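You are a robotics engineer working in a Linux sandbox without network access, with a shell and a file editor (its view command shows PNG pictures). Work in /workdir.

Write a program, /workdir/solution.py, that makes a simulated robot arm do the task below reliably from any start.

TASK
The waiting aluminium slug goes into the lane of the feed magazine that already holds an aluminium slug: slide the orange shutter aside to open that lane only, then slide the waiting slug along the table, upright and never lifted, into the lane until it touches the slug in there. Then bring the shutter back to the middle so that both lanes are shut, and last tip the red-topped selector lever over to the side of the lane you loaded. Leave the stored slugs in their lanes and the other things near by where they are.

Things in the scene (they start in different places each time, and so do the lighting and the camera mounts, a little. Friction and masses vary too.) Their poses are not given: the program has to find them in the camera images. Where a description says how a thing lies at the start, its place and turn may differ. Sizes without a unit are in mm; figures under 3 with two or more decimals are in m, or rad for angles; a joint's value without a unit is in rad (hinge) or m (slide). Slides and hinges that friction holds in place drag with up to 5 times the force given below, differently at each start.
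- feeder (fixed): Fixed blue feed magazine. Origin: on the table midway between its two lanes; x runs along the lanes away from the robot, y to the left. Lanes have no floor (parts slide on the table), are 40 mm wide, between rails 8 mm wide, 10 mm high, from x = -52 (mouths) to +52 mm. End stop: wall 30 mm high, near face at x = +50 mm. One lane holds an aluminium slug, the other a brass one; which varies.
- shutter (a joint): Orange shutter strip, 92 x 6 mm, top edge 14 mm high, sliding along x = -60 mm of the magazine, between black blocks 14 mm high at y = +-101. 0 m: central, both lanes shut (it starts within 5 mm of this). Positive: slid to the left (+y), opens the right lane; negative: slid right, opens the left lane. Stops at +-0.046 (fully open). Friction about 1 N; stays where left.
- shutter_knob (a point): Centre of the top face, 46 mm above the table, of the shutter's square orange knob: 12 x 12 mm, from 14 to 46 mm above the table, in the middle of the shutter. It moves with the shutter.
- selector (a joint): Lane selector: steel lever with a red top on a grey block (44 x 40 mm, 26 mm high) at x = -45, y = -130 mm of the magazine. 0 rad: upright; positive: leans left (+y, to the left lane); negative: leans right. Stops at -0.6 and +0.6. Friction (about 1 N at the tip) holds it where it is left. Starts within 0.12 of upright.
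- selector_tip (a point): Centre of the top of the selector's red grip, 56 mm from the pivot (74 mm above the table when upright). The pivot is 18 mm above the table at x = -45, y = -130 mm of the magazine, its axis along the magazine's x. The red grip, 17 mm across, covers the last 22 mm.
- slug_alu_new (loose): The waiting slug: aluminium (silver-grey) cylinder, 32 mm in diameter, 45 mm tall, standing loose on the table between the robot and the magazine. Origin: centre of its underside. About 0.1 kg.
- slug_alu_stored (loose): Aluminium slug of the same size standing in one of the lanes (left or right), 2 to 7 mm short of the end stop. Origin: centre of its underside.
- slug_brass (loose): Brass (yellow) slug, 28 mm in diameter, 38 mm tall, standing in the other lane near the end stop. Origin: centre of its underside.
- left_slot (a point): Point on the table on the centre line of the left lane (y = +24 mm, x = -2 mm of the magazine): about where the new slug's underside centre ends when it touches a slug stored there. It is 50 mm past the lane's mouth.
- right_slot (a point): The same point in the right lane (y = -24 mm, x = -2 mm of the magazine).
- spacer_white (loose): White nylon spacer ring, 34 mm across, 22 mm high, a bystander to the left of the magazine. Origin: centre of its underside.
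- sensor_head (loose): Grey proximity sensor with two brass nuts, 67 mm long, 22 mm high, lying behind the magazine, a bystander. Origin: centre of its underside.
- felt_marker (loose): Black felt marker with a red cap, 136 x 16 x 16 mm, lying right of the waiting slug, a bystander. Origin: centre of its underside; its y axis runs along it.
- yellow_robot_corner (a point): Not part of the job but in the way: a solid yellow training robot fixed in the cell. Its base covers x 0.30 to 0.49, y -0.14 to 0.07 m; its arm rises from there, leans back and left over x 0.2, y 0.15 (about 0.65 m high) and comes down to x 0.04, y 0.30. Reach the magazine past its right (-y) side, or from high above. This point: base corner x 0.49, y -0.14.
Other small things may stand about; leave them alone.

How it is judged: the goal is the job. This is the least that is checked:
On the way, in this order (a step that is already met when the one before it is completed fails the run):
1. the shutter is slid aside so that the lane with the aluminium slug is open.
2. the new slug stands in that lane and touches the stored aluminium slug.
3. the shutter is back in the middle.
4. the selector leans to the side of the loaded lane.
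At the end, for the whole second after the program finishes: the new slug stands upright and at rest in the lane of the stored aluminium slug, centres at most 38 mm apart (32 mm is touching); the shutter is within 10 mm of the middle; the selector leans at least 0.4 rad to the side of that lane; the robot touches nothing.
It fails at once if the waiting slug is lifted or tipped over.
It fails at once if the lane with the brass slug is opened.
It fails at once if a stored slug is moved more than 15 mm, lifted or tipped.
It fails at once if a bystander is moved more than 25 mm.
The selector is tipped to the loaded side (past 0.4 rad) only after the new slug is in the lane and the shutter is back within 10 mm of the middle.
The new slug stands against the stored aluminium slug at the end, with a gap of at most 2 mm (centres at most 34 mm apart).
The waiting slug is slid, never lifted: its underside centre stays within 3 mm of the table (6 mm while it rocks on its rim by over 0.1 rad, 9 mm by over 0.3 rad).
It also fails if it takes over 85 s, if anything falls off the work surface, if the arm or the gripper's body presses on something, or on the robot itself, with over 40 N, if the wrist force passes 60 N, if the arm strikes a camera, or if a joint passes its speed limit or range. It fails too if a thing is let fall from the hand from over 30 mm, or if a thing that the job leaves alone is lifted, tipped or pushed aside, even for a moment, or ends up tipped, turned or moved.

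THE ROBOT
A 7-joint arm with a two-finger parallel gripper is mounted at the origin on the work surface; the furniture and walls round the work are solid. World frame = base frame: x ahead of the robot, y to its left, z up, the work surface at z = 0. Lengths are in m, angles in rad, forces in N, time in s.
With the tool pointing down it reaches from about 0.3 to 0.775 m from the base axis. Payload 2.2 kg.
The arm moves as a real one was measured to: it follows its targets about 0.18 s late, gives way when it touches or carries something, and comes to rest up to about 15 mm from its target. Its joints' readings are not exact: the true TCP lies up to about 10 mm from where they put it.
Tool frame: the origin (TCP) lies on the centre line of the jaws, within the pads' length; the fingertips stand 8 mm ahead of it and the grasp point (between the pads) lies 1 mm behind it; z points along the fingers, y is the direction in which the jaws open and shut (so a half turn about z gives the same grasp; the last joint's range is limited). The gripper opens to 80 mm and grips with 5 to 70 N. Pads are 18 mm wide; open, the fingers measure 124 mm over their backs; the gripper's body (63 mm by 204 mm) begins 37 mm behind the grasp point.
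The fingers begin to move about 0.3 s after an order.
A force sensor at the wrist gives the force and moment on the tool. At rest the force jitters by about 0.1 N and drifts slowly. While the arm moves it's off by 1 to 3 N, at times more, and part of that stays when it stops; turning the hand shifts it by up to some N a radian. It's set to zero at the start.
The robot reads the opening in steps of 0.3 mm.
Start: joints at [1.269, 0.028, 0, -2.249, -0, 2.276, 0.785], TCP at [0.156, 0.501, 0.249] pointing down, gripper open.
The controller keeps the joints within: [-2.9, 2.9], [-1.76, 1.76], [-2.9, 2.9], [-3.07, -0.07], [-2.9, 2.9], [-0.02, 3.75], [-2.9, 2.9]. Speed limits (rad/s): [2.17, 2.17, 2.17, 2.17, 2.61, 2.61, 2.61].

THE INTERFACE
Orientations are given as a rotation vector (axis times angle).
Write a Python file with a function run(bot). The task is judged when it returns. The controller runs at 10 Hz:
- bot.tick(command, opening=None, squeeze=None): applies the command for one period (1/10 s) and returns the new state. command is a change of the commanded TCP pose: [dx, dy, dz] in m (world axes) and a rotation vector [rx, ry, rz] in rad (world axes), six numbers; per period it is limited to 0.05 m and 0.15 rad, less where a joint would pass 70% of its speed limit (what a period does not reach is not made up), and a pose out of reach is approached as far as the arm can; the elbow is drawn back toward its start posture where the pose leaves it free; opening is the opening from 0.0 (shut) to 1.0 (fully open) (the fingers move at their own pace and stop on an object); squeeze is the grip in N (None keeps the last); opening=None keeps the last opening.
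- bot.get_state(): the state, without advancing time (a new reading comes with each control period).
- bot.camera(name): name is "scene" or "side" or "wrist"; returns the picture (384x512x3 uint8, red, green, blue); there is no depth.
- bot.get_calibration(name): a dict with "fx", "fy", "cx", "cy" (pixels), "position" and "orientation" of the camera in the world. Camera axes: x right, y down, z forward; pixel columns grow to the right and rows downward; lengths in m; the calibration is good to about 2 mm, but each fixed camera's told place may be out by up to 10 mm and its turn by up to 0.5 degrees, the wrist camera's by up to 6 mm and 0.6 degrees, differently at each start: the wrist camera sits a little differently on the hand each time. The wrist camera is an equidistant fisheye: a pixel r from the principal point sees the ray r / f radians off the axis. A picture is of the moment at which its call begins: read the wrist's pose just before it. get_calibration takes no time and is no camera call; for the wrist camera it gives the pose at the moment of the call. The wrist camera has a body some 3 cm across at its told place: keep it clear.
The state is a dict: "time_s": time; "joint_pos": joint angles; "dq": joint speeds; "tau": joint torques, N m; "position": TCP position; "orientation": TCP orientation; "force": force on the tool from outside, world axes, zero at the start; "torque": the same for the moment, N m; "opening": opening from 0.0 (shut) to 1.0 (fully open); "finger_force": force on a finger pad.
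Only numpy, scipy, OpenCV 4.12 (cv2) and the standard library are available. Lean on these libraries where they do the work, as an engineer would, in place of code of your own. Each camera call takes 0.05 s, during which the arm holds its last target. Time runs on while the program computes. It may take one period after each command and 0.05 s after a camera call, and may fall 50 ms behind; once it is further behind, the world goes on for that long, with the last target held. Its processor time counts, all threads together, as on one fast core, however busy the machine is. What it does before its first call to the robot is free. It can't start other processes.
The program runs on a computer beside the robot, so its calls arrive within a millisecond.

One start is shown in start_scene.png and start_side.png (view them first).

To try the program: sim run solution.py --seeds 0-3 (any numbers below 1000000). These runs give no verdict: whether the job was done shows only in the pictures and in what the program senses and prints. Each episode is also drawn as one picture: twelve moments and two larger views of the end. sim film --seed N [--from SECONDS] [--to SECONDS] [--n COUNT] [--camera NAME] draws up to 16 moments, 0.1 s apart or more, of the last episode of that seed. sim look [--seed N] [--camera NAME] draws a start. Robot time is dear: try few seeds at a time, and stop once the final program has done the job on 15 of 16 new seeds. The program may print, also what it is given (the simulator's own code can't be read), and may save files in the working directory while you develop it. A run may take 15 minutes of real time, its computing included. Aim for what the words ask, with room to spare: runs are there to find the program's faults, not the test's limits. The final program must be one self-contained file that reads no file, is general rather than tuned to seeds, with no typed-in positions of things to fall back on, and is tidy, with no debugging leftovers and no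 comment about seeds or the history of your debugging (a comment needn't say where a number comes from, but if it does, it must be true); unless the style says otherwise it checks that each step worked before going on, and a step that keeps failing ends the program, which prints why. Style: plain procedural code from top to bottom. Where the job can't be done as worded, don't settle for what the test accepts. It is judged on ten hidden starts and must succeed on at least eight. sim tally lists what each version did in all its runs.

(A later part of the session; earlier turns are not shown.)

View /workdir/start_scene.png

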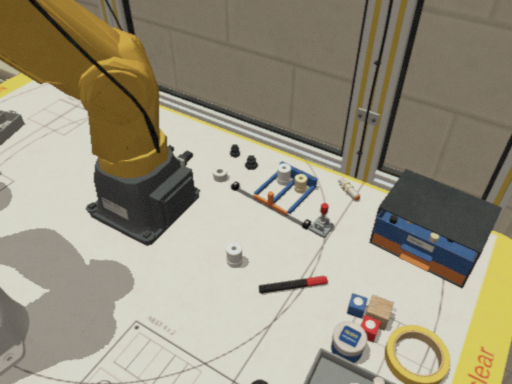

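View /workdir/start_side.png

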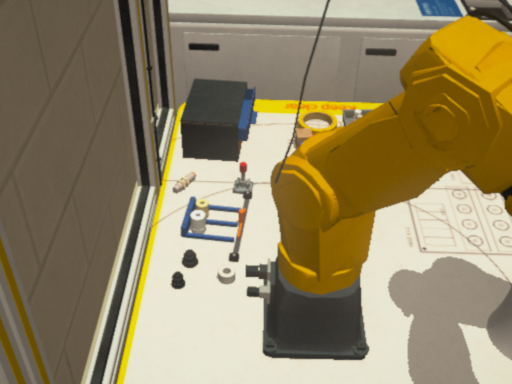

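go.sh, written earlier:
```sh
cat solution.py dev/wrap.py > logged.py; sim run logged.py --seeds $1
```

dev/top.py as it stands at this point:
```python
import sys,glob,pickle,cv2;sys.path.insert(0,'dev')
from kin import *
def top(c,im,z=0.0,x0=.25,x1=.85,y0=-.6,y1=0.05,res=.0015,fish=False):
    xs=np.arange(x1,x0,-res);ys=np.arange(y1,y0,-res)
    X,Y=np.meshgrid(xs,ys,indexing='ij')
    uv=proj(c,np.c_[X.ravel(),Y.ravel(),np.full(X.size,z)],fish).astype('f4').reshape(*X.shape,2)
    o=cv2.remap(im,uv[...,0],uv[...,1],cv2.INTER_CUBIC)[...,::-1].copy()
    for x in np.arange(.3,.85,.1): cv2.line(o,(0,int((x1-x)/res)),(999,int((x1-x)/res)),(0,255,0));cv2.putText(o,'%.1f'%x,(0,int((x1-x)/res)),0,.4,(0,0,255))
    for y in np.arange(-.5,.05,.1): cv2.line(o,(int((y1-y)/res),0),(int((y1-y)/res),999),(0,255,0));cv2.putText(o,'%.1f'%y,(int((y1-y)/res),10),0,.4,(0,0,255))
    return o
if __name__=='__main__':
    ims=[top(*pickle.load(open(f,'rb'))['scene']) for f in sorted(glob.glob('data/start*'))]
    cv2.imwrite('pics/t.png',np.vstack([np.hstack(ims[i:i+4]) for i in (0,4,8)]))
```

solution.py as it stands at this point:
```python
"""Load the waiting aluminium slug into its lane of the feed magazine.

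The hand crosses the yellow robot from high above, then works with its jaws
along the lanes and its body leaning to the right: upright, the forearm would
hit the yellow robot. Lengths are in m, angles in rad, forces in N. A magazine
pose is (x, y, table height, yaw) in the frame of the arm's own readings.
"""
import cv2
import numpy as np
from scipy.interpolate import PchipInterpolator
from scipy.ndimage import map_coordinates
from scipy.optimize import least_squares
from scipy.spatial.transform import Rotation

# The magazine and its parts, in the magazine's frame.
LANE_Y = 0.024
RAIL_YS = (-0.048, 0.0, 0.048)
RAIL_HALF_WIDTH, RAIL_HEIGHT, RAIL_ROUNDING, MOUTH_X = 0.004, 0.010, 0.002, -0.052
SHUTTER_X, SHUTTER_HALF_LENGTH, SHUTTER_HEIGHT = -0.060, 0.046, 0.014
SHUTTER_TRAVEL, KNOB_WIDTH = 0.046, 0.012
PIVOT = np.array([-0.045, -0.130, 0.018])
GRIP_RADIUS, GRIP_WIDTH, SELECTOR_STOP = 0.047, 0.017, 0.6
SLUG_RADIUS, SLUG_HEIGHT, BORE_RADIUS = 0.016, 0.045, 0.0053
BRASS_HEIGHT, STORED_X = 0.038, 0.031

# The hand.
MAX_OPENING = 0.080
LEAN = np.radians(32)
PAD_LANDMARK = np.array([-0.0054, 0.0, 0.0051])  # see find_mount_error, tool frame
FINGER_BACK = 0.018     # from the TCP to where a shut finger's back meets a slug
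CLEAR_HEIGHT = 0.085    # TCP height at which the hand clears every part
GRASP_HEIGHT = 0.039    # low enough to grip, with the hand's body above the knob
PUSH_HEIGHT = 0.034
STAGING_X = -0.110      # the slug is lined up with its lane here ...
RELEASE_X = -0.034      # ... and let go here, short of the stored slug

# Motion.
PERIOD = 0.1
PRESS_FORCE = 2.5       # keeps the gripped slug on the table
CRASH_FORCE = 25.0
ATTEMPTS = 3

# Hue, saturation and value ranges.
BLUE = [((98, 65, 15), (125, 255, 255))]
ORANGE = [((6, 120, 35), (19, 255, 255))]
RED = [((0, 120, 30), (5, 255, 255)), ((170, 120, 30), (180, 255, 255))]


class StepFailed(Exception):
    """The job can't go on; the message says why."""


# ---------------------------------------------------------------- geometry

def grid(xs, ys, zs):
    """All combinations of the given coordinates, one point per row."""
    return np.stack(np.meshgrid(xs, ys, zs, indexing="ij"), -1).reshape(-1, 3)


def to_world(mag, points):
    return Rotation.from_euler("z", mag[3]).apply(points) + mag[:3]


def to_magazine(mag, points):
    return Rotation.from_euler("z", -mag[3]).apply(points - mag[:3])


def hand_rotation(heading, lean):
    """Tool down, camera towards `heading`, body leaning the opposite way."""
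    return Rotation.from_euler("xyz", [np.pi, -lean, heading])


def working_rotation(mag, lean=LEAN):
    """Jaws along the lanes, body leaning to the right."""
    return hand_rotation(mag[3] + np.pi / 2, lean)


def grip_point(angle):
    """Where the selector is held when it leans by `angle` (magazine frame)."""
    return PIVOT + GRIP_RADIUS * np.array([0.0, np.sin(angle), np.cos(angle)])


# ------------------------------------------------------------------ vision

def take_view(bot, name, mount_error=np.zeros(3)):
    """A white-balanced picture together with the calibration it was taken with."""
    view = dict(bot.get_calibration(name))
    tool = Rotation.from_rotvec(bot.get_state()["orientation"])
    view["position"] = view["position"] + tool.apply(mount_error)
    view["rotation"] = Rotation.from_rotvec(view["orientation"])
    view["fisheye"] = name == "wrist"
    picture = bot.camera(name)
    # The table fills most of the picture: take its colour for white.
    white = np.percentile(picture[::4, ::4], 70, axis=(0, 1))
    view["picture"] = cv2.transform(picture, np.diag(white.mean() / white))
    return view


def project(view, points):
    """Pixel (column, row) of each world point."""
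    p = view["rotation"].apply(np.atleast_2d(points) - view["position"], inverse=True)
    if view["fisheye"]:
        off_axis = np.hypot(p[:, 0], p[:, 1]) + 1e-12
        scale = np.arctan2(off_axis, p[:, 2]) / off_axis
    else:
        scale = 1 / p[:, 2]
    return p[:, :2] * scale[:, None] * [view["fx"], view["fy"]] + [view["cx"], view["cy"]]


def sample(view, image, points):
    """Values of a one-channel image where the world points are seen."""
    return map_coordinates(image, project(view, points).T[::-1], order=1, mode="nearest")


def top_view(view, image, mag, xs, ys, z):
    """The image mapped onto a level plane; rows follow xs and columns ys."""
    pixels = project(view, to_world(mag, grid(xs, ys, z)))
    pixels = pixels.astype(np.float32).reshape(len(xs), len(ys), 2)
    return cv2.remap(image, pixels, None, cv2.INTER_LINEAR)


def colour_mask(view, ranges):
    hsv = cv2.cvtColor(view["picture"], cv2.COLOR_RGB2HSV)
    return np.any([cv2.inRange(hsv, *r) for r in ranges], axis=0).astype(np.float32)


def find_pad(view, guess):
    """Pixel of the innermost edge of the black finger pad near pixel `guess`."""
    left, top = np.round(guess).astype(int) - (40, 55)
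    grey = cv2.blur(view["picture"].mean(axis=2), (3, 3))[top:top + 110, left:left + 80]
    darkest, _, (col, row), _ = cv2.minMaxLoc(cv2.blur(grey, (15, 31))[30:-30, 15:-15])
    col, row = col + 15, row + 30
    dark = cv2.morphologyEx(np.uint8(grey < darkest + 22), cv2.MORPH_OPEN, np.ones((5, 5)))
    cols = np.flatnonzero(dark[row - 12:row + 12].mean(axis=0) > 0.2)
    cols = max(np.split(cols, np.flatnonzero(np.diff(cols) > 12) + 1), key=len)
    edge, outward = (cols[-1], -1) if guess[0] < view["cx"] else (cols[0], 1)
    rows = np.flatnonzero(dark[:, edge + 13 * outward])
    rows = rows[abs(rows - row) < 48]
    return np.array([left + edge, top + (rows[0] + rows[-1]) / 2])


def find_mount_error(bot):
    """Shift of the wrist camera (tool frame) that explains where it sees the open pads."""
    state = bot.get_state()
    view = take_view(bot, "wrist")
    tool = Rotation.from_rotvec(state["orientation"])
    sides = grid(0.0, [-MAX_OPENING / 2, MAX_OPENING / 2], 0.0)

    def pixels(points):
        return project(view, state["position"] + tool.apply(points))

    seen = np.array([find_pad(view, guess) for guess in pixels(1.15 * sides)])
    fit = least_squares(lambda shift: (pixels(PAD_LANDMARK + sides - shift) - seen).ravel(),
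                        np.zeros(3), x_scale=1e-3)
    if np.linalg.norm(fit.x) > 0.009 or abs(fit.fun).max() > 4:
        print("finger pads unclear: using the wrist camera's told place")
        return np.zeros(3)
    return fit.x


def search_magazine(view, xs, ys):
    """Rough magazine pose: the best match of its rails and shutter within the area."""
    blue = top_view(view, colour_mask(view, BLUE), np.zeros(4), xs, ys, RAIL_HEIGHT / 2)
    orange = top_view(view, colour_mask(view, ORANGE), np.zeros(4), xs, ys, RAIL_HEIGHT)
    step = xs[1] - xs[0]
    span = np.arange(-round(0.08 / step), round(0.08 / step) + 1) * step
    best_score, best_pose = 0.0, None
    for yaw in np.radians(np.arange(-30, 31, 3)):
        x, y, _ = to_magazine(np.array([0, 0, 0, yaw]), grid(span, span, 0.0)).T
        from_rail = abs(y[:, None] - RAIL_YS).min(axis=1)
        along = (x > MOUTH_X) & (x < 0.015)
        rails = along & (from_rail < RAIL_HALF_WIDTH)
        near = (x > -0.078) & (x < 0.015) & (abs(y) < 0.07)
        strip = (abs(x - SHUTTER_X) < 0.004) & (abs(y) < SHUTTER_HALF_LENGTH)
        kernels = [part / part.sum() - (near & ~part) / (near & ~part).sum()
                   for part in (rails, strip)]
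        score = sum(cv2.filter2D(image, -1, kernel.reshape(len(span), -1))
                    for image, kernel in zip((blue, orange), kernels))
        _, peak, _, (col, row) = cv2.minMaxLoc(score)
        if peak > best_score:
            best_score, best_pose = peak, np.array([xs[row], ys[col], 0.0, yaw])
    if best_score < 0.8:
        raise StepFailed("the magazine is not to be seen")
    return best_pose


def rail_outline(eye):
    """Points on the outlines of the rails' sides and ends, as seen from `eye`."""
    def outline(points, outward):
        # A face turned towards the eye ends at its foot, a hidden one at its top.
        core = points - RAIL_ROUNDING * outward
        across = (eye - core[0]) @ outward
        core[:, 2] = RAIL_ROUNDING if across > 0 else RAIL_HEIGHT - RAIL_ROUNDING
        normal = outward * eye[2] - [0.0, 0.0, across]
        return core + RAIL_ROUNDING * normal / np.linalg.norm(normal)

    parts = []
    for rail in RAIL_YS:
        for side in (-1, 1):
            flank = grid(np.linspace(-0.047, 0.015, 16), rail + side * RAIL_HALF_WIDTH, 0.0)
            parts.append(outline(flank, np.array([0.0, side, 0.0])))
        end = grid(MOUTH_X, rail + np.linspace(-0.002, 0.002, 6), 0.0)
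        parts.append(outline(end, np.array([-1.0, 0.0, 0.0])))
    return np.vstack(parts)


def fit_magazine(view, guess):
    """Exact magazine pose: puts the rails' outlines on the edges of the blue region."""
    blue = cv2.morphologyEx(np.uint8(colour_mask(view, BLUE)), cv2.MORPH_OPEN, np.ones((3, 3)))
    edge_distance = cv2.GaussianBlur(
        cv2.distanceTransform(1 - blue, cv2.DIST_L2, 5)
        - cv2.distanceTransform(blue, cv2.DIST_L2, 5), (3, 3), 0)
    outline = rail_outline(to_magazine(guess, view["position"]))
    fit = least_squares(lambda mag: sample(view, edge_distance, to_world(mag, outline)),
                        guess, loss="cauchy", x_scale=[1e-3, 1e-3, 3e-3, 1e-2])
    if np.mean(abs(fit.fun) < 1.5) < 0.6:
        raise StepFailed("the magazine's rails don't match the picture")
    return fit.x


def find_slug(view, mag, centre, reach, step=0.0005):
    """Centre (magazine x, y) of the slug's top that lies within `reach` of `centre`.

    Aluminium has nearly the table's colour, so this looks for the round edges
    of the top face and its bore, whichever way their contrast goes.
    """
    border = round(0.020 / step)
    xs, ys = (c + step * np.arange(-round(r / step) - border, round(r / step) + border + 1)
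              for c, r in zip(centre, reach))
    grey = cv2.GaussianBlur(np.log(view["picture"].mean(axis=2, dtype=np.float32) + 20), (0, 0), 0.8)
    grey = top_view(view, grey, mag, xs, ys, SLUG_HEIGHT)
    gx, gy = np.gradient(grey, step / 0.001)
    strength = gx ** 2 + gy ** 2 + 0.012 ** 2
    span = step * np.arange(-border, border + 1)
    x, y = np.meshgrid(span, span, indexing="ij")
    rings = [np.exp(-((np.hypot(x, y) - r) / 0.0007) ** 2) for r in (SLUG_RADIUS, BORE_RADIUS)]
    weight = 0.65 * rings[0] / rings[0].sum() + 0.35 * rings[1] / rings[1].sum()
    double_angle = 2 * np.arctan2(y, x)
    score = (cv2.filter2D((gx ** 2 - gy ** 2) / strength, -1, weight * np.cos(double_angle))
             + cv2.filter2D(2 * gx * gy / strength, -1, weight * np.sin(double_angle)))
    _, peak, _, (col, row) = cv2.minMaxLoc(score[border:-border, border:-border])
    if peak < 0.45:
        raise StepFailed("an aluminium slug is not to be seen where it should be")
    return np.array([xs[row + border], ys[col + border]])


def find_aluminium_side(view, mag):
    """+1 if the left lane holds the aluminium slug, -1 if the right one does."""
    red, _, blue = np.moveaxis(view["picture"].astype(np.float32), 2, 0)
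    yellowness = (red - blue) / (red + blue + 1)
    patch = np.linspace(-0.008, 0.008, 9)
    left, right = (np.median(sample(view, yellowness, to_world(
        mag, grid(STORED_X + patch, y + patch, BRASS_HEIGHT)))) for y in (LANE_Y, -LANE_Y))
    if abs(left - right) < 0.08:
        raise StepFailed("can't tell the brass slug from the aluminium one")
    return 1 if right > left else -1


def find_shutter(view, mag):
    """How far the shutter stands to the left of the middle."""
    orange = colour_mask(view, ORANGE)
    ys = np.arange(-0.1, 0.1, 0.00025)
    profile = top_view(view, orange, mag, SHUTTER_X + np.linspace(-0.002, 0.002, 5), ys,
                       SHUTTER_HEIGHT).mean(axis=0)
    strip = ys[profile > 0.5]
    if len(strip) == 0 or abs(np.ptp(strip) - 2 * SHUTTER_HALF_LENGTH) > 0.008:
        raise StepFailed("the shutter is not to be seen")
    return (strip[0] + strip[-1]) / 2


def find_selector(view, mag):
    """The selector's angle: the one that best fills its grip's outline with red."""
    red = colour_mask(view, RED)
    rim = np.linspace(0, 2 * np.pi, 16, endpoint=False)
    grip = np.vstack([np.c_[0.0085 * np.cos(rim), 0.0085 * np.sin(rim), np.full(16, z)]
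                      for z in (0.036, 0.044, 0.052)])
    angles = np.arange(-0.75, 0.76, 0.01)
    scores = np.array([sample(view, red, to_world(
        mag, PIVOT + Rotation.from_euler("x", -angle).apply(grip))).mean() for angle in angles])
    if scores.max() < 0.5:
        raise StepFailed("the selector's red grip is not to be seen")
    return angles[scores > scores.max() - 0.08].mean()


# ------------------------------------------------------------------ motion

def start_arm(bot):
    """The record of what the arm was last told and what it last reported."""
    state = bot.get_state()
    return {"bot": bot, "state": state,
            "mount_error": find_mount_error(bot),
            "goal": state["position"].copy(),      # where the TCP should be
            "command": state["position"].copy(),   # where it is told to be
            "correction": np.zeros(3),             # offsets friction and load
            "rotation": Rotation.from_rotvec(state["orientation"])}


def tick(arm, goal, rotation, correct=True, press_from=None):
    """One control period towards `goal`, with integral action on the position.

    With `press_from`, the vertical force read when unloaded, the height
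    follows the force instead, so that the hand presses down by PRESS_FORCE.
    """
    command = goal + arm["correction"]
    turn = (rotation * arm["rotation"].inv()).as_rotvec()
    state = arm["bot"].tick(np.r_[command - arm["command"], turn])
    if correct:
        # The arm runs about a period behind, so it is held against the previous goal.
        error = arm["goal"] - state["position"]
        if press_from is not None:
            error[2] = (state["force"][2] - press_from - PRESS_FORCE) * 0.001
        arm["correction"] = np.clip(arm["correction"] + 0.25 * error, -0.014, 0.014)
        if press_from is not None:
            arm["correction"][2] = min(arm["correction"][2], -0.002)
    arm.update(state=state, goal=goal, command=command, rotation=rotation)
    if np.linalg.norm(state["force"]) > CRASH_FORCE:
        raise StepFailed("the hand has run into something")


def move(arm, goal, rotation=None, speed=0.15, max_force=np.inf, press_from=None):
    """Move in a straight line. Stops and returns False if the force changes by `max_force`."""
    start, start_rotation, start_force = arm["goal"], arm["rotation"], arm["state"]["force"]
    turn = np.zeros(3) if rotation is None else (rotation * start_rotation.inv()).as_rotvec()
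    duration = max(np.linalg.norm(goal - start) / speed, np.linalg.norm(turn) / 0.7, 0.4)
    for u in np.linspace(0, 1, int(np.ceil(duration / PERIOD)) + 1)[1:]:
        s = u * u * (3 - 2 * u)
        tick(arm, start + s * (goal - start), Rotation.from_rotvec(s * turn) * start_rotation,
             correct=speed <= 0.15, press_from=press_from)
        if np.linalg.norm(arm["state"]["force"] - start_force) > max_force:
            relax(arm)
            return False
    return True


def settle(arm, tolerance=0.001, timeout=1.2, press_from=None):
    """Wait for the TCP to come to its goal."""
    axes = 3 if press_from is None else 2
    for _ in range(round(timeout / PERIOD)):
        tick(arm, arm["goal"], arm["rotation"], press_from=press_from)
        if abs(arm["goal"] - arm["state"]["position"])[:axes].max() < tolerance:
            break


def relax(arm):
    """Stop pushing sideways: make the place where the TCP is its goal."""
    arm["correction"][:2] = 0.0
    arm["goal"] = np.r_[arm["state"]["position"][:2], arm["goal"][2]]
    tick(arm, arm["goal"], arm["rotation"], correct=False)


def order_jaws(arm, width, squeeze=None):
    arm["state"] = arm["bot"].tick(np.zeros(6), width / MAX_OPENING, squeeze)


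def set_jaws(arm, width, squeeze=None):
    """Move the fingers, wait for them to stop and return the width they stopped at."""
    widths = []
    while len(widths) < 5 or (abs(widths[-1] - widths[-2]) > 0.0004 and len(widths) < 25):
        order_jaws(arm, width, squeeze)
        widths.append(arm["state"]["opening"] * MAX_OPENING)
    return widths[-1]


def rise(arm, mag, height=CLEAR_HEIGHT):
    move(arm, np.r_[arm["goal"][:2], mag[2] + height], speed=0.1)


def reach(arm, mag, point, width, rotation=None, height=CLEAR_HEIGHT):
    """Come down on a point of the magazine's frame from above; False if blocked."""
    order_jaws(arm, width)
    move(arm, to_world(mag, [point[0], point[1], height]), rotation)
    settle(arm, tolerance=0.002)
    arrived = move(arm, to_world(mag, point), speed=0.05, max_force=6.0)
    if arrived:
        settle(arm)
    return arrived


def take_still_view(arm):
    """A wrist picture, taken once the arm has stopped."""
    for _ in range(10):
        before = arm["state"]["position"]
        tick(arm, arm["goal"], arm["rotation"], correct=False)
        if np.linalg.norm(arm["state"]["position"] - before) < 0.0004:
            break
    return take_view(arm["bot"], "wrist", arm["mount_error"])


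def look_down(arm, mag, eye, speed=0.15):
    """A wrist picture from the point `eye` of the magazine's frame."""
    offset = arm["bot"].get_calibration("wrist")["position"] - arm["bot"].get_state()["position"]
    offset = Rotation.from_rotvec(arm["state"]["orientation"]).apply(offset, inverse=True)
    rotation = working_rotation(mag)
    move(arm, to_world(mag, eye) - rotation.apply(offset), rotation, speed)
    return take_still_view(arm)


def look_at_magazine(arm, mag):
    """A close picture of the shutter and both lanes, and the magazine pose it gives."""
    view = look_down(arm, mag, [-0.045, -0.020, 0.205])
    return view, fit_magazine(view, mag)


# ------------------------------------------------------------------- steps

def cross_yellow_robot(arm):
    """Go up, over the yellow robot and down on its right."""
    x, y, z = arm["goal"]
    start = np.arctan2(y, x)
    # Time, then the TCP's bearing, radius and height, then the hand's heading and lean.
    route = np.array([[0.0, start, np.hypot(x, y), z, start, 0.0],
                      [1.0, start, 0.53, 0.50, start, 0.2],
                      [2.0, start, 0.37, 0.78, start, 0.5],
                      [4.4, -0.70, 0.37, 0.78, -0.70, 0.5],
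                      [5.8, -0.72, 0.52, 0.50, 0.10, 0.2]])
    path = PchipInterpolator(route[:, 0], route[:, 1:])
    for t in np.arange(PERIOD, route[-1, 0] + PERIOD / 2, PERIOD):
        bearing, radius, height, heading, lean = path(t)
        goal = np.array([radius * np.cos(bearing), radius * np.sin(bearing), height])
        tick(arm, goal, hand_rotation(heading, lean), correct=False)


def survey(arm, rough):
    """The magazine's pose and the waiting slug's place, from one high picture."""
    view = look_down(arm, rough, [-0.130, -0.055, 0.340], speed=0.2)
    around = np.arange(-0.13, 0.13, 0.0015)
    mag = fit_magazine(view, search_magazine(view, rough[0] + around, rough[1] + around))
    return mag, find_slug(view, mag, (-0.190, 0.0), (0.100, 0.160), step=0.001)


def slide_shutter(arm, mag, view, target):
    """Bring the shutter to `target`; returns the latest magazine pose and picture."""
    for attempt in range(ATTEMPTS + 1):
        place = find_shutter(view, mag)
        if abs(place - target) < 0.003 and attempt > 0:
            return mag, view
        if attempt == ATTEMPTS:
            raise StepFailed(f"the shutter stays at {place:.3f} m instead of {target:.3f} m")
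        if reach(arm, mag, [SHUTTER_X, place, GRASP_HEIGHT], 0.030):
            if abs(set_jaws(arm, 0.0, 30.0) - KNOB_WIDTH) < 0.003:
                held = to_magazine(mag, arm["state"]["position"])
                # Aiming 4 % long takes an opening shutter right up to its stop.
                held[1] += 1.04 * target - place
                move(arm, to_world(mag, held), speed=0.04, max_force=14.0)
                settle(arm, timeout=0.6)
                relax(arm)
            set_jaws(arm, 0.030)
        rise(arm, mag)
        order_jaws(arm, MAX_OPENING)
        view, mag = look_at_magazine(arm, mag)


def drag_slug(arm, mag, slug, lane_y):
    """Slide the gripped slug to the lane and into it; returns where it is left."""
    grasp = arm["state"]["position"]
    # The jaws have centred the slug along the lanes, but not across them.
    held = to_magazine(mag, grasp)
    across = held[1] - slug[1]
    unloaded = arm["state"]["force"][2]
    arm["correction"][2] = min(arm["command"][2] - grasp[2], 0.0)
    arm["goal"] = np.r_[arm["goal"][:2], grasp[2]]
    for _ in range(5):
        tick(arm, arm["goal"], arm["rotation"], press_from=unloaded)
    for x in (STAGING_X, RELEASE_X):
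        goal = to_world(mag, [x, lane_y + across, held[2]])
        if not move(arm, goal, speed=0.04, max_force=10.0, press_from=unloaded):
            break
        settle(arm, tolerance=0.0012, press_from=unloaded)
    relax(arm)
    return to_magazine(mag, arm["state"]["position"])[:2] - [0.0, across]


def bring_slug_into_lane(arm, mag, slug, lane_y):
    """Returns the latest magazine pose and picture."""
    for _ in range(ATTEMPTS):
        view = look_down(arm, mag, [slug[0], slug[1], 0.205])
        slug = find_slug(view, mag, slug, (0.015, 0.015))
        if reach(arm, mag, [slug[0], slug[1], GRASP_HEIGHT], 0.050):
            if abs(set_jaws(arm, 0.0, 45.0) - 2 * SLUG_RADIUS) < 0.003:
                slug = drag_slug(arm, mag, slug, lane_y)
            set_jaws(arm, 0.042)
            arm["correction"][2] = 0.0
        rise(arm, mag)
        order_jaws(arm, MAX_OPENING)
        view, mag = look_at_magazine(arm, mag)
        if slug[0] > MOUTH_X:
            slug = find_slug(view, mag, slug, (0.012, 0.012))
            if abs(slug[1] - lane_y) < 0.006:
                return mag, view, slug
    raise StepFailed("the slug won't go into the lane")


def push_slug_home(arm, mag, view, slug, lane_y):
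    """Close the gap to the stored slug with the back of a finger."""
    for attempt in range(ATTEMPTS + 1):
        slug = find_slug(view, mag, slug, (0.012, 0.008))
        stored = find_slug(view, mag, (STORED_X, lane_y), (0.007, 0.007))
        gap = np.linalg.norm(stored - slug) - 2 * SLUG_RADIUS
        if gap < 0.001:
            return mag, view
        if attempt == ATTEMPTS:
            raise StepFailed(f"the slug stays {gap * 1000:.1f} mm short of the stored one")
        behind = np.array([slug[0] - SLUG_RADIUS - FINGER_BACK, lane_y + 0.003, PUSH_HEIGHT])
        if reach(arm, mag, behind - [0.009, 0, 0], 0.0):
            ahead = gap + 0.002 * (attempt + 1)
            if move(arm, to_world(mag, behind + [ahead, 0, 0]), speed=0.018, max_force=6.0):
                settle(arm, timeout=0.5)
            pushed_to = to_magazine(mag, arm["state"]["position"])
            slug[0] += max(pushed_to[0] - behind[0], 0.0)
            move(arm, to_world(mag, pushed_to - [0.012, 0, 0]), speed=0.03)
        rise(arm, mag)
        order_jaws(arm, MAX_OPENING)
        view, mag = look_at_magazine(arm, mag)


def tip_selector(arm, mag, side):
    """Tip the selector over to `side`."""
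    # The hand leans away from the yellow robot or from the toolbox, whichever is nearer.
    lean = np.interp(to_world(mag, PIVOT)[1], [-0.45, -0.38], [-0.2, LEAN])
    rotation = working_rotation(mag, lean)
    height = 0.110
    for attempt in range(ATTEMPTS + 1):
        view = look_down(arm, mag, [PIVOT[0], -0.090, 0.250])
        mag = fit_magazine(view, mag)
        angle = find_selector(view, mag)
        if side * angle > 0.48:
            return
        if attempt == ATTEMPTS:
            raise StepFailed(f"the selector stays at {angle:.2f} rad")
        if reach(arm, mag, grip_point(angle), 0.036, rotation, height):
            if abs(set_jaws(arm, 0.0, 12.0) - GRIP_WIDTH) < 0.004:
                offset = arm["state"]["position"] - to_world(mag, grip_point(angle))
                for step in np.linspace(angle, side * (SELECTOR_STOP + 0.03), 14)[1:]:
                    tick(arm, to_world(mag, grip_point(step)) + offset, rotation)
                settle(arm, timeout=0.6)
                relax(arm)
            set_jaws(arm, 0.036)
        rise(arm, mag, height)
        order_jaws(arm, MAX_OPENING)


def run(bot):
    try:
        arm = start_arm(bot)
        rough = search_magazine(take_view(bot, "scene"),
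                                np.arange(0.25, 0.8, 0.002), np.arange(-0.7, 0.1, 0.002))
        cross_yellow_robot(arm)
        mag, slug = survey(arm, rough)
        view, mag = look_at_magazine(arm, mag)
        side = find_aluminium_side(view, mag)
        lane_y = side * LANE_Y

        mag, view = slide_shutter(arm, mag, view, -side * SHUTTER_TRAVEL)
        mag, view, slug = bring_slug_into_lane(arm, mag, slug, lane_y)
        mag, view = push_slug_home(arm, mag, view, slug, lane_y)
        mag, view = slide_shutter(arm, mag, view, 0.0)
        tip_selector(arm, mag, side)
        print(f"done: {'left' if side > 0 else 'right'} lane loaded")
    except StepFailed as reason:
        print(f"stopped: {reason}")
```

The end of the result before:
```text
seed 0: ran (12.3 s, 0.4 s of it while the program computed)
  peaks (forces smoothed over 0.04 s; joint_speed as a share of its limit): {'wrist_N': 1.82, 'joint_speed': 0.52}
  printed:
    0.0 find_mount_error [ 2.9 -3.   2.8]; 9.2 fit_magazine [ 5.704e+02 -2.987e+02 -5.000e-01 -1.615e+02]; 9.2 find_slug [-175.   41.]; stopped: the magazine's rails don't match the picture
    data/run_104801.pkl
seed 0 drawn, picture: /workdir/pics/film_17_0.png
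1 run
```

```bash
cd /workdir; cat > dev/views.py <<'E'
import sys,pickle,cv2,numpy as np
L=pickle.load(open(sys.argv[1],'rb'));ims=[]
for t,v,s in L['views'][2:]:
    im=v['picture'][...,::-1].copy();cv2.putText(im,'%.1f'%t,(5,20),0,.7,(0,255,0));ims.append(im)
n=min(4,len(ims))
while len(ims)%n:ims.append(ims[0]*0)
cv2.imwrite('pics/t.png',np.vstack([np.hstack(ims[i:i+n]) for i in range(0,len(ims),n)]))
E
python3 dev/views.py data/run_104801.pkl; python3 - <<'E'
import pickle,numpy as np
L=pickle.load(open('data/run_104801.pkl','rb'))
for g,c,s,p in L['ticks'][55:]:print(round(s['time_s'],1),(g*1e3).round(),((c-g)*1e3).round(1),((s['position']-g)*1e3).round(1))
E
```

View /workdir/pics/t.png

```text
6.0 [ 369. -323.  556.] [0. 0. 0.] [-19.4  19.9  51.4]
6.1 [ 380. -333.  528.] [0. 0. 0.] [-20.2  20.4  51.4]
6.2 [ 391. -343.  500.] [0. 0. 0.] [-20.8  20.8  50.9]
6.3 [ 391. -343.  498.] [0. 0. 0.] [-10.4  11.7  25.3]
6.4 [ 392. -343.  492.] [0. 0. 0.] [-2.4  4.8 10.5]
6.5 [ 392. -343.  483.] [0. 0. 0.] [1.4 1.7 9.1]
6.6 [ 394. -343.  471.] [0. 0. 0.] [ 1.4  0.6 16.1]
6.7 [ 395. -343.  457.] [0. 0. 0.] [-0.6  0.7 25. ]
6.8 [ 396. -344.  440.] [0. 0. 0.] [-2.5  1.5 32.3]
6.9 [ 398. -344.  422.] [0. 0. 0.] [-3.4  2.7 37. ]
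7.0 [ 400. -344.  403.] [0. 0. 0.] [-3.4  3.8 39.6]
7.1 [ 402. -344.  383.] [0. 0. 0.] [-3.3  4.6 40.7]
7.2 [ 404. -344.  362.] [0. 0. 0.] [-3.4  5.1 41.1]
7.3 [ 406. -345.  341.] [0. 0. 0.] [-3.7  5.3 41.1]
7.4 [ 408. -345.  321.] [0. 0. 0.] [-3.6  4.7 40.6]
7.5 [ 409. -345.  302.] [0. 0. 0.] [-3.7  3.3 38.9]
7.6 [ 411. -345.  283.] [0. 0. 0.] [-4.8  3.3 35.5]
7.7 [ 413. -345.  267.] [0. 0. 0.] [-6.5  4.7 31. ]
7.8 [ 414. -346.  253.] [0. 0. 0.] [-7.8  6.1 26.6]
7.9 [ 415. -346.  241.] [0. 0. 0.] [-8.1  6.6 22.6]
8.0 [ 416. -346.  232.] [0. 0. 0.] [-7.8  6.5 18. ]
8.1 [ 416. -346.  226.] [0. 0. 0.] [-7.1  6.  12.5]
8.2 [ 417. -346.  224.] [0. 0. 0.] [-5.9  5.5  5.9]
8.3 [ 417. -346.  224.] [0. 0. 0.] [-4.6  4.9  0.6]
8.4 [ 417. -346.  224.] [0. 0. 0.] [-3.4  4.4 -1.4]
8.5 [ 417. -346.  224.] [0. 0. 0.] [-2.5  4.1 -1.1]
8.6 [ 417. -346.  224.] [0. 0. 0.] [-1.6  3.7 -0.4]
8.7 [ 417. -346.  224.] [0. 0. 0.] [-1.   3.7 -0.1]
8.8 [ 417. -346.  224.] [0. 0. 0.] [-0.5  3.8 -0. ]
8.9 [ 417. -346.  224.] [0. 0. 0.] [-0.2  4.1 -0.1]
9.0 [ 417. -346.  224.] [0. 0. 0.] [ 0.1  4.3 -0.1]
9.1 [ 417. -346.  224.] [0. 0. 0.] [ 0.4  4.5 -0.1]
9.3 [ 419. -346.  221.] [0. 0. 0.] [-1.8  4.2  3.1]
9.4 [ 425. -345.  212.] [-0.1 -1.1  0. ] [-7.2  4.3 11.6]
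9.6 [ 433. -344.  199.] [ 0.2 -2.3 -0.7] [-14.2   4.6  22.7]
9.7 [ 444. -343.  183.] [ 1.6 -3.7 -3.2] [-20.4   3.8  32. ]
9.8 [ 456. -342.  165.] [ 4.  -4.9 -7.2] [-24.8   2.7  36.9]
9.8 [ 469. -341.  147.] [  7.2  -5.9 -12. ] [-26.5   1.6  36.8]
9.9 [ 481. -339.  129.] [ 10.7  -6.6 -14. ] [-25.6   0.9  32. ]
10.1 [ 492. -338.  113.] [ 14.   -7.1 -14. ] [-22.2   0.7  24.5]
10.2 [ 500. -337.  100.] [ 14.   -7.6 -14. ] [-16.6   0.8  16.1]
10.2 [ 506. -337.   91.] [ 14.  -8. -14.] [-9.8  1.1  7.3]
10.3 [ 509. -337.   88.] [ 14.   -8.4 -13.7] [-2.4  1.2 -2.5]
10.4 [ 509. -337.   88.] [ 14.   -8.7 -12.2] [  3.7   0.7 -10.4]
10.6 [ 509. -337.   88.] [ 14.   -8.7 -12.2] [  7.1  -0.7 -12.9]
10.7 [ 509. -337.   88.] [ 14.   -8.7 -12.2] [  8.8  -2.5 -11.9]
10.8 [ 509. -337.   88.] [ 14.   -8.7 -12.2] [ 10.   -3.9 -10.2]
10.8 [ 509. -337.   88.] [ 14.   -8.7 -12.2] [10.4 -4.4 -9.3]
10.9 [ 509. -337.   88.] [ 14.   -8.7 -12.2] [10.4 -4.3 -9. ]
```

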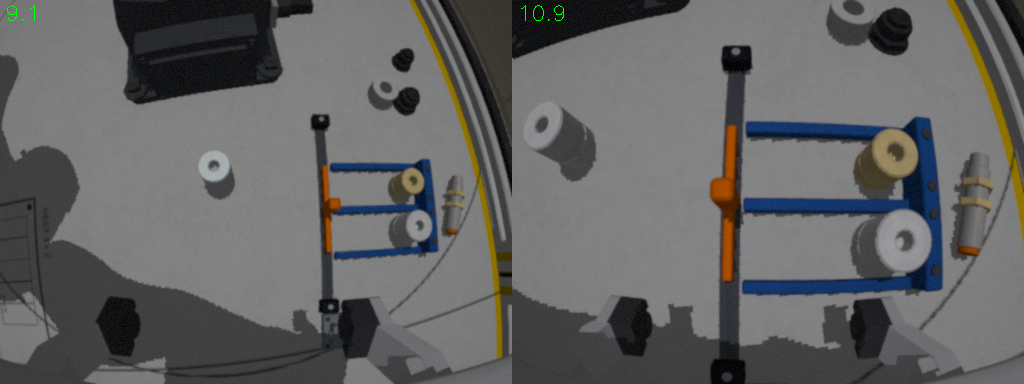

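```bash
cd /workdir; python3 - <<'E'
s=open('solution.py').read()
def rep(a,b):
    global s
    assert s.count(a)==1,a
    s=s.replace(a,b)
rep('''    fit = least_squares(lambda mag: sample(view, edge_distance, to_world(mag, outline)),
                        guess, loss="cauchy", x_scale=[1e-3, 1e-3, 3e-3, 1e-2])
''','''
    def misses(mag):
        return sample(view, edge_distance, to_world(mag, outline))

    shifts = np.linspace(-0.009, 0.009, 10)
    starts = guess + np.pad(grid(shifts, shifts, 0.0), ((0, 0), (0, 1)))
    start = min(starts, key=lambda mag: np.minimum(abs(misses(mag)), 4).sum())
    fit = least_squares(misses, start, loss="cauchy", x_scale=[1e-3, 1e-3, 3e-3, 1e-2])
''')
rep('''            "command": state''','''            "last_goal": state["position"].copy(),
            "command": state''')
rep('''        # The arm runs about a period behind, so it is held against the previous goal.
        error = arm["goal"] - state["position"]
''','''        # The arm runs 0.18 s late, so it is compared with the goal of that time.
        error = 0.2 * arm["goal"] + 0.8 * arm["last_goal"] - state["position"]
''')
rep("arm.update(state=state, goal=goal,","arm.update(state=state, goal=goal, last_goal=arm[\"goal\"],")
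rep('''    arm["goal"] = np.r_[arm["state"]["position"][:2], arm["goal"][2]]
''','''    arm["goal"] = np.r_[arm["state"]["position"][:2], arm["goal"][2]]
''')
rep("correct=speed <= 0.15","correct=speed <= 0.06")
rep('''    for _ in range(round(timeout / PERIOD)):
        tick(arm, arm["goal"], arm["rotation"], press_from=press_from)
''','''    for i in range(round(timeout / PERIOD)):
        tick(arm, arm["goal"], arm["rotation"], press_from=press_from)
''') if 0 else None
open('solution.py','w').write(s)
E
sh go.sh 0; python3 dev/views.py data/run_104801.pkl
```

View /workdir/pics/t.png

```text
seed 0: ran (19.55 s, 0.4 s of it while the program computed)
  peaks (forces smoothed over 0.04 s; joint_speed as a share of its limit): {'wrist_N': 11.88, 'joint_speed': 0.52}
  printed:
    0.0 find_mount_error [ 2.9 -3.   2.8]; 9.2 fit_magazine [ 578.  -299.8   -0.8 -160.9]; 9.2 find_slug [-183.   41.]; 11.1 fit_magazine [ 571.9 -293.5    1.1 -165.2]; 11.1 find_aluminium_side -1.0; 11.1 find_shutter 1.5; 11.1 reach 1.0; 13.6 set_jaws 11.9; 15.7 set_jaws 30.1; 18.2 fit_magazine [ 576.9 -294.5    1.5 -163.8]; stopped: the shutter is not to be seen
    data/run_104801.pkl
seed 0 drawn, picture: /workdir/pics/film_18_0.png
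1 run
```

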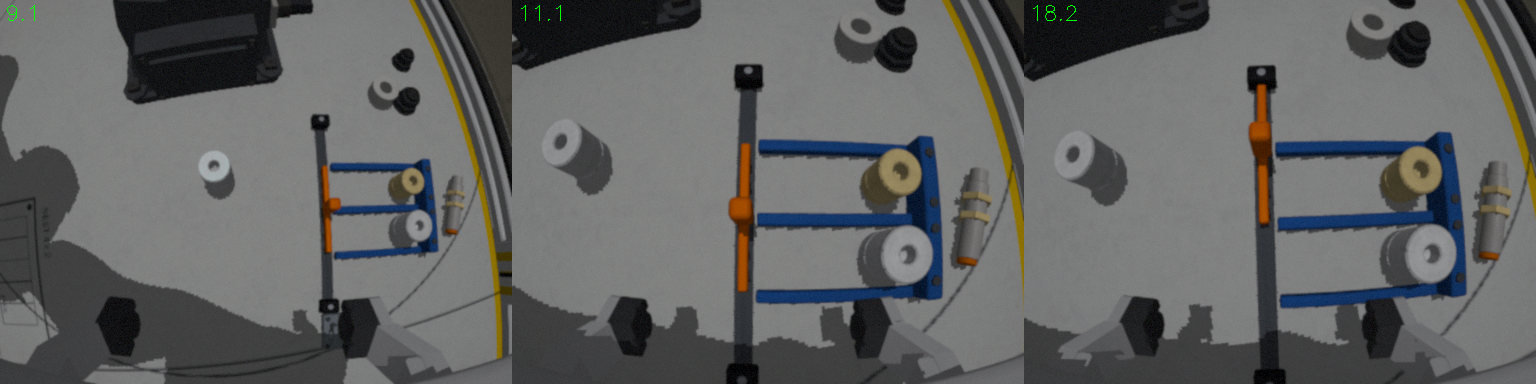

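```bash
cd /workdir; python3 - <<'E'
s=open('solution.py').read()
def rep(a,b):
    global s
    assert s.count(a)==1,a
    s=s.replace(a,b)
a=s.index("    parts = []\n");b=s.index("def fit_magazine")
s=s[:a]+'''    flanks = [outline(grid(np.linspace(-0.047, 0.015, 16), rail + side * RAIL_HALF_WIDTH, 0.0),
                      np.array([0.0, side, 0.0])) for rail in RAIL_YS for side in (-1, 1)]
    ends = [outline(grid(MOUTH_X, rail + np.linspace(-0.002, 0.002, 6), 0.0),
                    np.array([-1.0, 0.0, 0.0])) for rail in RAIL_YS]
    return np.vstack(flanks), np.vstack(ends)


'''+s[b:]
rep("rails' sides and ends","rails' flanks and of their ends")
a=s.index("    outline = rail_outline(");b=s.index("def find_slug")
s=s[:a]+'''    flanks, ends = rail_outline(to_magazine(guess, view["position"]))

    def misses(mag, points):
        return sample(view, edge_distance, to_world(mag, points))

    # The flanks place it across the lanes and the ends along them; then all is refined.
    mag = guess
    shifts = np.linspace(-0.012, 0.012, 33)
    for points, offsets in ((flanks, grid(0.0, shifts, 0.0)), (ends, grid(shifts, 0.0, 0.0))):
        mag = min((np.r_[origin, mag[3]] for origin in to_world(mag, offsets)),
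                  key=lambda pose: np.minimum(abs(misses(pose, points)), 4).sum())
    mag = least_squares(misses, mag, args=(np.vstack([flanks, ends]),), loss="cauchy",
                        x_scale=[1e-3, 1e-3, 3e-3, 1e-2]).x
    if any(np.mean(abs(misses(mag, points)) < 1.5) < 0.55 for points in (flanks, ends)):
        raise StepFailed("the magazine's rails don't match the picture")
    return mag


'''+s[b:]
open('solution.py','w').write(s)
E
cat > dev/ticks.py <<'E'
import pickle,numpy as np,sys
np.set_printoptions(suppress=True,linewidth=200)
from scipy.spatial.transform import Rotation as Rot
L=pickle.load(open(sys.argv[1],'rb'));a,b=float(sys.argv[2]),float(sys.argv[3]);st=int(sys.argv[4]) if len(sys.argv)>4 else 1
m=[c[2] for c in L['calls'] if c[1]=='fit_magazine' and c[0]<=a][-1];R=Rot.from_euler('z',-m[3])
for g,c,s,p in L['ticks'][::st]:
    if a<=s['time_s']<=b:print('%.1f'%s['time_s'],(R.apply(s['position']-m[:3])*1e3).round(1),'corr',(R.apply(c-g)*1e3).round(1),'err',(R.apply(s['position']-g)*1e3).round(1),'F',R.apply(s['force']).round(1),round(s['opening']*80,1))
E
python3 dev/ticks.py data/run_104801.pkl 11.2 17; sh go.sh 0; python3 dev/views.py data/run_104801.pkl
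```

View /workdir/pics/t.png

```text
11.3 [-52.1 -48.5  91. ] corr [0. 0. 0.] err [-2.4 -4.1  4.5] F [-0.5 -0.4  0.2] 80.1
11.4 [-50.7 -46.5  91.4] corr [0. 0. 0.] err [  3.2 -20.8   5.5] F [-0.3 -1.2  0.4] 80.1
11.5 [-48.5 -39.1  89.5] corr [0. 0. 0.] err [  9.6 -32.1   4.2] F [ 0.2 -1.5 -0.5] 73.9
11.6 [-48.1 -25.   84.9] corr [0. 0. 0.] err [ 11.9 -26.5  -0.1] F [-0.2 -0.3  0.3] 64.5
11.7 [-49.5 -10.5  81.3] corr [0. 0. 0.] err [ 10.5 -12.   -3.7] F [-0.3  0.1  0.3] 54.5
11.8 [-51.   -1.6  80.4] corr [-2.2  1.3  1. ] err [ 9.  -3.1 -4.6] F [-0.   0.8  0.2] 44.5
11.9 [-53.1   1.3  81.4] corr [-4.5  2.1  2.1] err [ 6.9 -0.2 -3.6] F [0.4 0.1 0.2] 34.7
12.0 [-55.4   1.8  83.2] corr [-6.2  2.1  3. ] err [ 4.6  0.3 -1.8] F [ 0.2 -0.2  0. ] 30.7
12.1 [-57.6   1.7  84.9] corr [-7.4  2.   3.5] err [ 2.4  0.2 -0.1] F [-0.   0.   0.1] 30.1
12.2 [-59.5   1.6  86.1] corr [-8.   2.   3.5] err [0.5 0.1 1.1] F [ 0.1 -0.2  0.6] 30.1
12.3 [-60.9   1.5  86.8] corr [-8.1  2.   3.2] err [-0.9  0.   3. ] F [-0.2  0.1  0.3] 30.1
12.4 [-61.7   1.6  86.5] corr [-7.9  1.9  2.8] err [-1.7  0.1  6.3] F [-0.2  0.1  0.4] 30.1
12.5 [-62.4   1.9  85.3] corr [-7.4  1.9  2.4] err [-2.4  0.4 10.3] F [0.  0.3 0.4] 30.1
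12.6 [-63.4   2.4  83.6] corr [-6.8  1.8  1.8] err [-3.4  0.9 14.8] F [0.1 0.4 0.9] 30.1
12.7 [-64.    2.9  80.6] corr [-6.   1.6  0.7] err [-4.   1.4 18.6] F [-0.2 -0.5  0.9] 30.1
12.8 [-64.1   3.4  75.1] corr [-5.   1.2 -1. ] err [-4.1  1.9 19.9] F [-0.3  0.1  0.9] 30.1
12.9 [-64.7   4.   67.3] corr [-4.   0.8 -2.9] err [-4.7  2.5 18.4] F [-0.2 -0.   0.3] 30.1
13.0 [-65.6   4.8  58.3] corr [-2.8  0.1 -4.6] err [-5.6  3.3 14.5] F [ 0.2 -0.6  0.5] 30.1
13.1 [-66.9   5.5  49.6] corr [-1.4 -0.7 -5.7] err [-6.9  4.   9.3] F [ 0.1  0.6 -0. ] 30.1
13.2 [-67.6   5.9  42.6] corr [ 0.3 -1.7 -6.1] err [-7.6  4.4  3.6] F [-0.4  0.1  0.4] 30.1
13.3 [-67.    5.6  38.5] corr [ 2.2 -2.8 -6. ] err [-7.   4.1 -0.5] F [ 0.1  0.1 -0.2] 30.1
13.4 [-65.3   4.6  37.1] corr [ 4.  -3.8 -5.6] err [-5.3  3.1 -1.9] F [-0.1  0.2  0.2] 30.1
13.5 [-62.9   3.   37.4] corr [ 5.3 -4.6 -5.1] err [-2.9  1.5 -1.6] F [-0.4  0.2  0.2] 30.1
13.6 [-60.8   1.6  38.2] corr [ 6.  -5.  -4.7] err [-0.8  0.1 -0.8] F [-0.1  0.1  0.1] 30.1
14.4 [-60.   -0.3  38.6] corr [ 6.2 -5.  -4.5] err [ 0.  -2.6 -0.4] F [-2.1  0.4  1. ] 11.9
14.5 [-60.   -0.2  38.6] corr [ 6.2 -4.6 -4.4] err [ 0.  -5.  -0.4] F [-1.8 -0.3  0.6] 11.9
14.6 [-60.   -0.1  38.6] corr [ 6.2 -4.1 -4.3] err [ 0.  -8.6 -0.3] F [-1.7 -1.7  0.2] 11.9
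14.7 [-59.9  -0.   38.6] corr [ 6.2 -3.3 -4.2] err [  0.1 -13.   -0.3] F [-3.1 -2.8  0.5] 11.9
14.8 [-59.8   0.9  38.6] corr [ 6.2 -1.9 -4.1] err [  0.2 -17.3  -0.3] F [-6.5 -3.2  3.8] 11.9
14.9 [-59.8   3.8  38.5] corr [ 6.1  0.2 -4. ] err [  0.2 -19.9  -0.3] F [-8.5 -3.7  6.1] 11.9
15.0 [-59.9   9.1  38.4] corr [ 6.1  2.7 -3.9] err [  0.1 -20.1  -0.3] F [-8.8 -3.6  6.3] 11.9
15.1 [-60.   15.9  38.4] corr [ 6.1  5.3 -3.8] err [ -0.1 -18.6  -0.3] F [-9.1 -2.7  7. ] 11.9
15.2 [-60.2  23.2  38.4] corr [ 6.1  7.5 -3.7] err [ -0.3 -15.9  -0.3] F [-8.6 -3.3  6.3] 11.9
15.3 [-60.4  30.2  38.4] corr [ 6.1  9.3 -3.6] err [ -0.4 -12.5  -0.2] F [-8.9 -3.1  6.1] 11.9
15.4 [-60.5  36.6  38.4] corr [ 6.2 10.6 -3.6] err [-0.6 -8.5 -0.2] F [-8.4 -3.1  6.6] 11.9
15.5 [-60.6  41.8  38.4] corr [ 6.4 11.4 -3.5] err [-0.7 -4.2 -0.2] F [-8.3 -2.9  6.4] 11.9
15.6 [-60.7  45.2  38.4] corr [ 6.5 11.7 -3.5] err [-0.7 -0.8 -0.2] F [-9.3 -8.4  8.2] 11.9
15.7 [-60.7  45.   38.4] corr [ 0.   0.  -3.4] err [-0.1 -0.2 -0.2] F [-6.8 -2.5  5.1] 11.9
16.5 [-59.5  43.3  38.2] corr [ 0.   0.  -3.4] err [ 1.2 -1.9 -5.2] F [-0.2  0.   0.3] 30.1
16.6 [-59.4  43.5  38.3] corr [ 0.   0.  -3.4] err [  1.3  -1.7 -16.6] F [-0.3 -0.1  0.1] 30.1
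16.7 [-58.2  43.4  40.6] corr [ 0.   0.  -3.4] err [  2.5  -1.8 -28. ] F [-0.8  0.4 -0.7] 30.1
16.8 [-55.7  42.8  48. ] corr [ 0.   0.  -3.4] err [  4.9  -2.4 -32.2] F [ 0.1  0.4 -0.4] 30.1
16.9 [-53.3  42.3  59.9] corr [ 0.   0.  -3.4] err [  7.3  -2.9 -25.1] F [0.8 0.3 0.2] 30.1
seed 0: ran (58.55 s, 0.4 s of it while the program computed)
  peaks (forces smoothed over 0.04 s; joint_speed as a share of its limit): {'wrist_N': 11.81, 'joint_speed': 0.52}
  printed:
    0.0 find_mount_error [ 2.9 -3.   2.8]; 9.2 fit_magazine [ 570.4 -298.7   -0.6 -161.4]; 9.2 find_slug [-175.   41.]; 11.2 fit_magazine [ 572.1 -293.7    1.2 -161.1]; 11.2 find_aluminium_side -1.0; 11.2 find_shutter 1.5; 11.2 reach 1.0; 13.8 set_jaws 11.9; 15.9 set_jaws 30.1; 18.4 fit_magazine [ 572.3 -293.9    1.7 -165.7]; 18.4 find_shutter 45.5; 20.0 find_slug [-176.    36.5]; 20.0 reach 1.0; 23.5 set_jaws 31.0; 24.2 drag_slug [-33.2 -24.8]; 29.2 set_jaws 41.9; 31.4 fit_magazine [ 572.6 -293.4    1.4 -165.6]; 31.4 find_slug [-33.2 -25.3]; 31.4 find_slug [-33.2 -25.3]; 31.4 find_slug [ 29. -22.]; 31.4 reach 1.0; 39.1 fit_magazine [ 572.4 -293.4    1.4 -166.3]; 39.1 find_slug [ -2.1 -21.8]; 39.1 find_slug [ 30. -22.]; 39.1 find_shutter 45.5; 39.1 reach 1.0; 42.7 set_jaws 11.9; 44.8 set_jaws 30.1; 47.1 fit_magazine [ 572.2 -293.8    1.9 -163.4]; 47.1 find_shutter -0.2; 48.5 fit_magazine [ 573.  -294.2   -1.9 -166.9]; 48.5 find_selector 0.0; 48.5 reach 1.0; 51.8 set_jaws 16.6; 54.5 set_jaws 36.0; 57.2 fit_magazine [ 573.5 -294.2   -1.2 -161.3]; 57.2 find_selector -0.7; done: right lane loaded
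    data/run_104801.pkl
seed 0 drawn, picture: /workdir/pics/film_19_0.png
1 run
```

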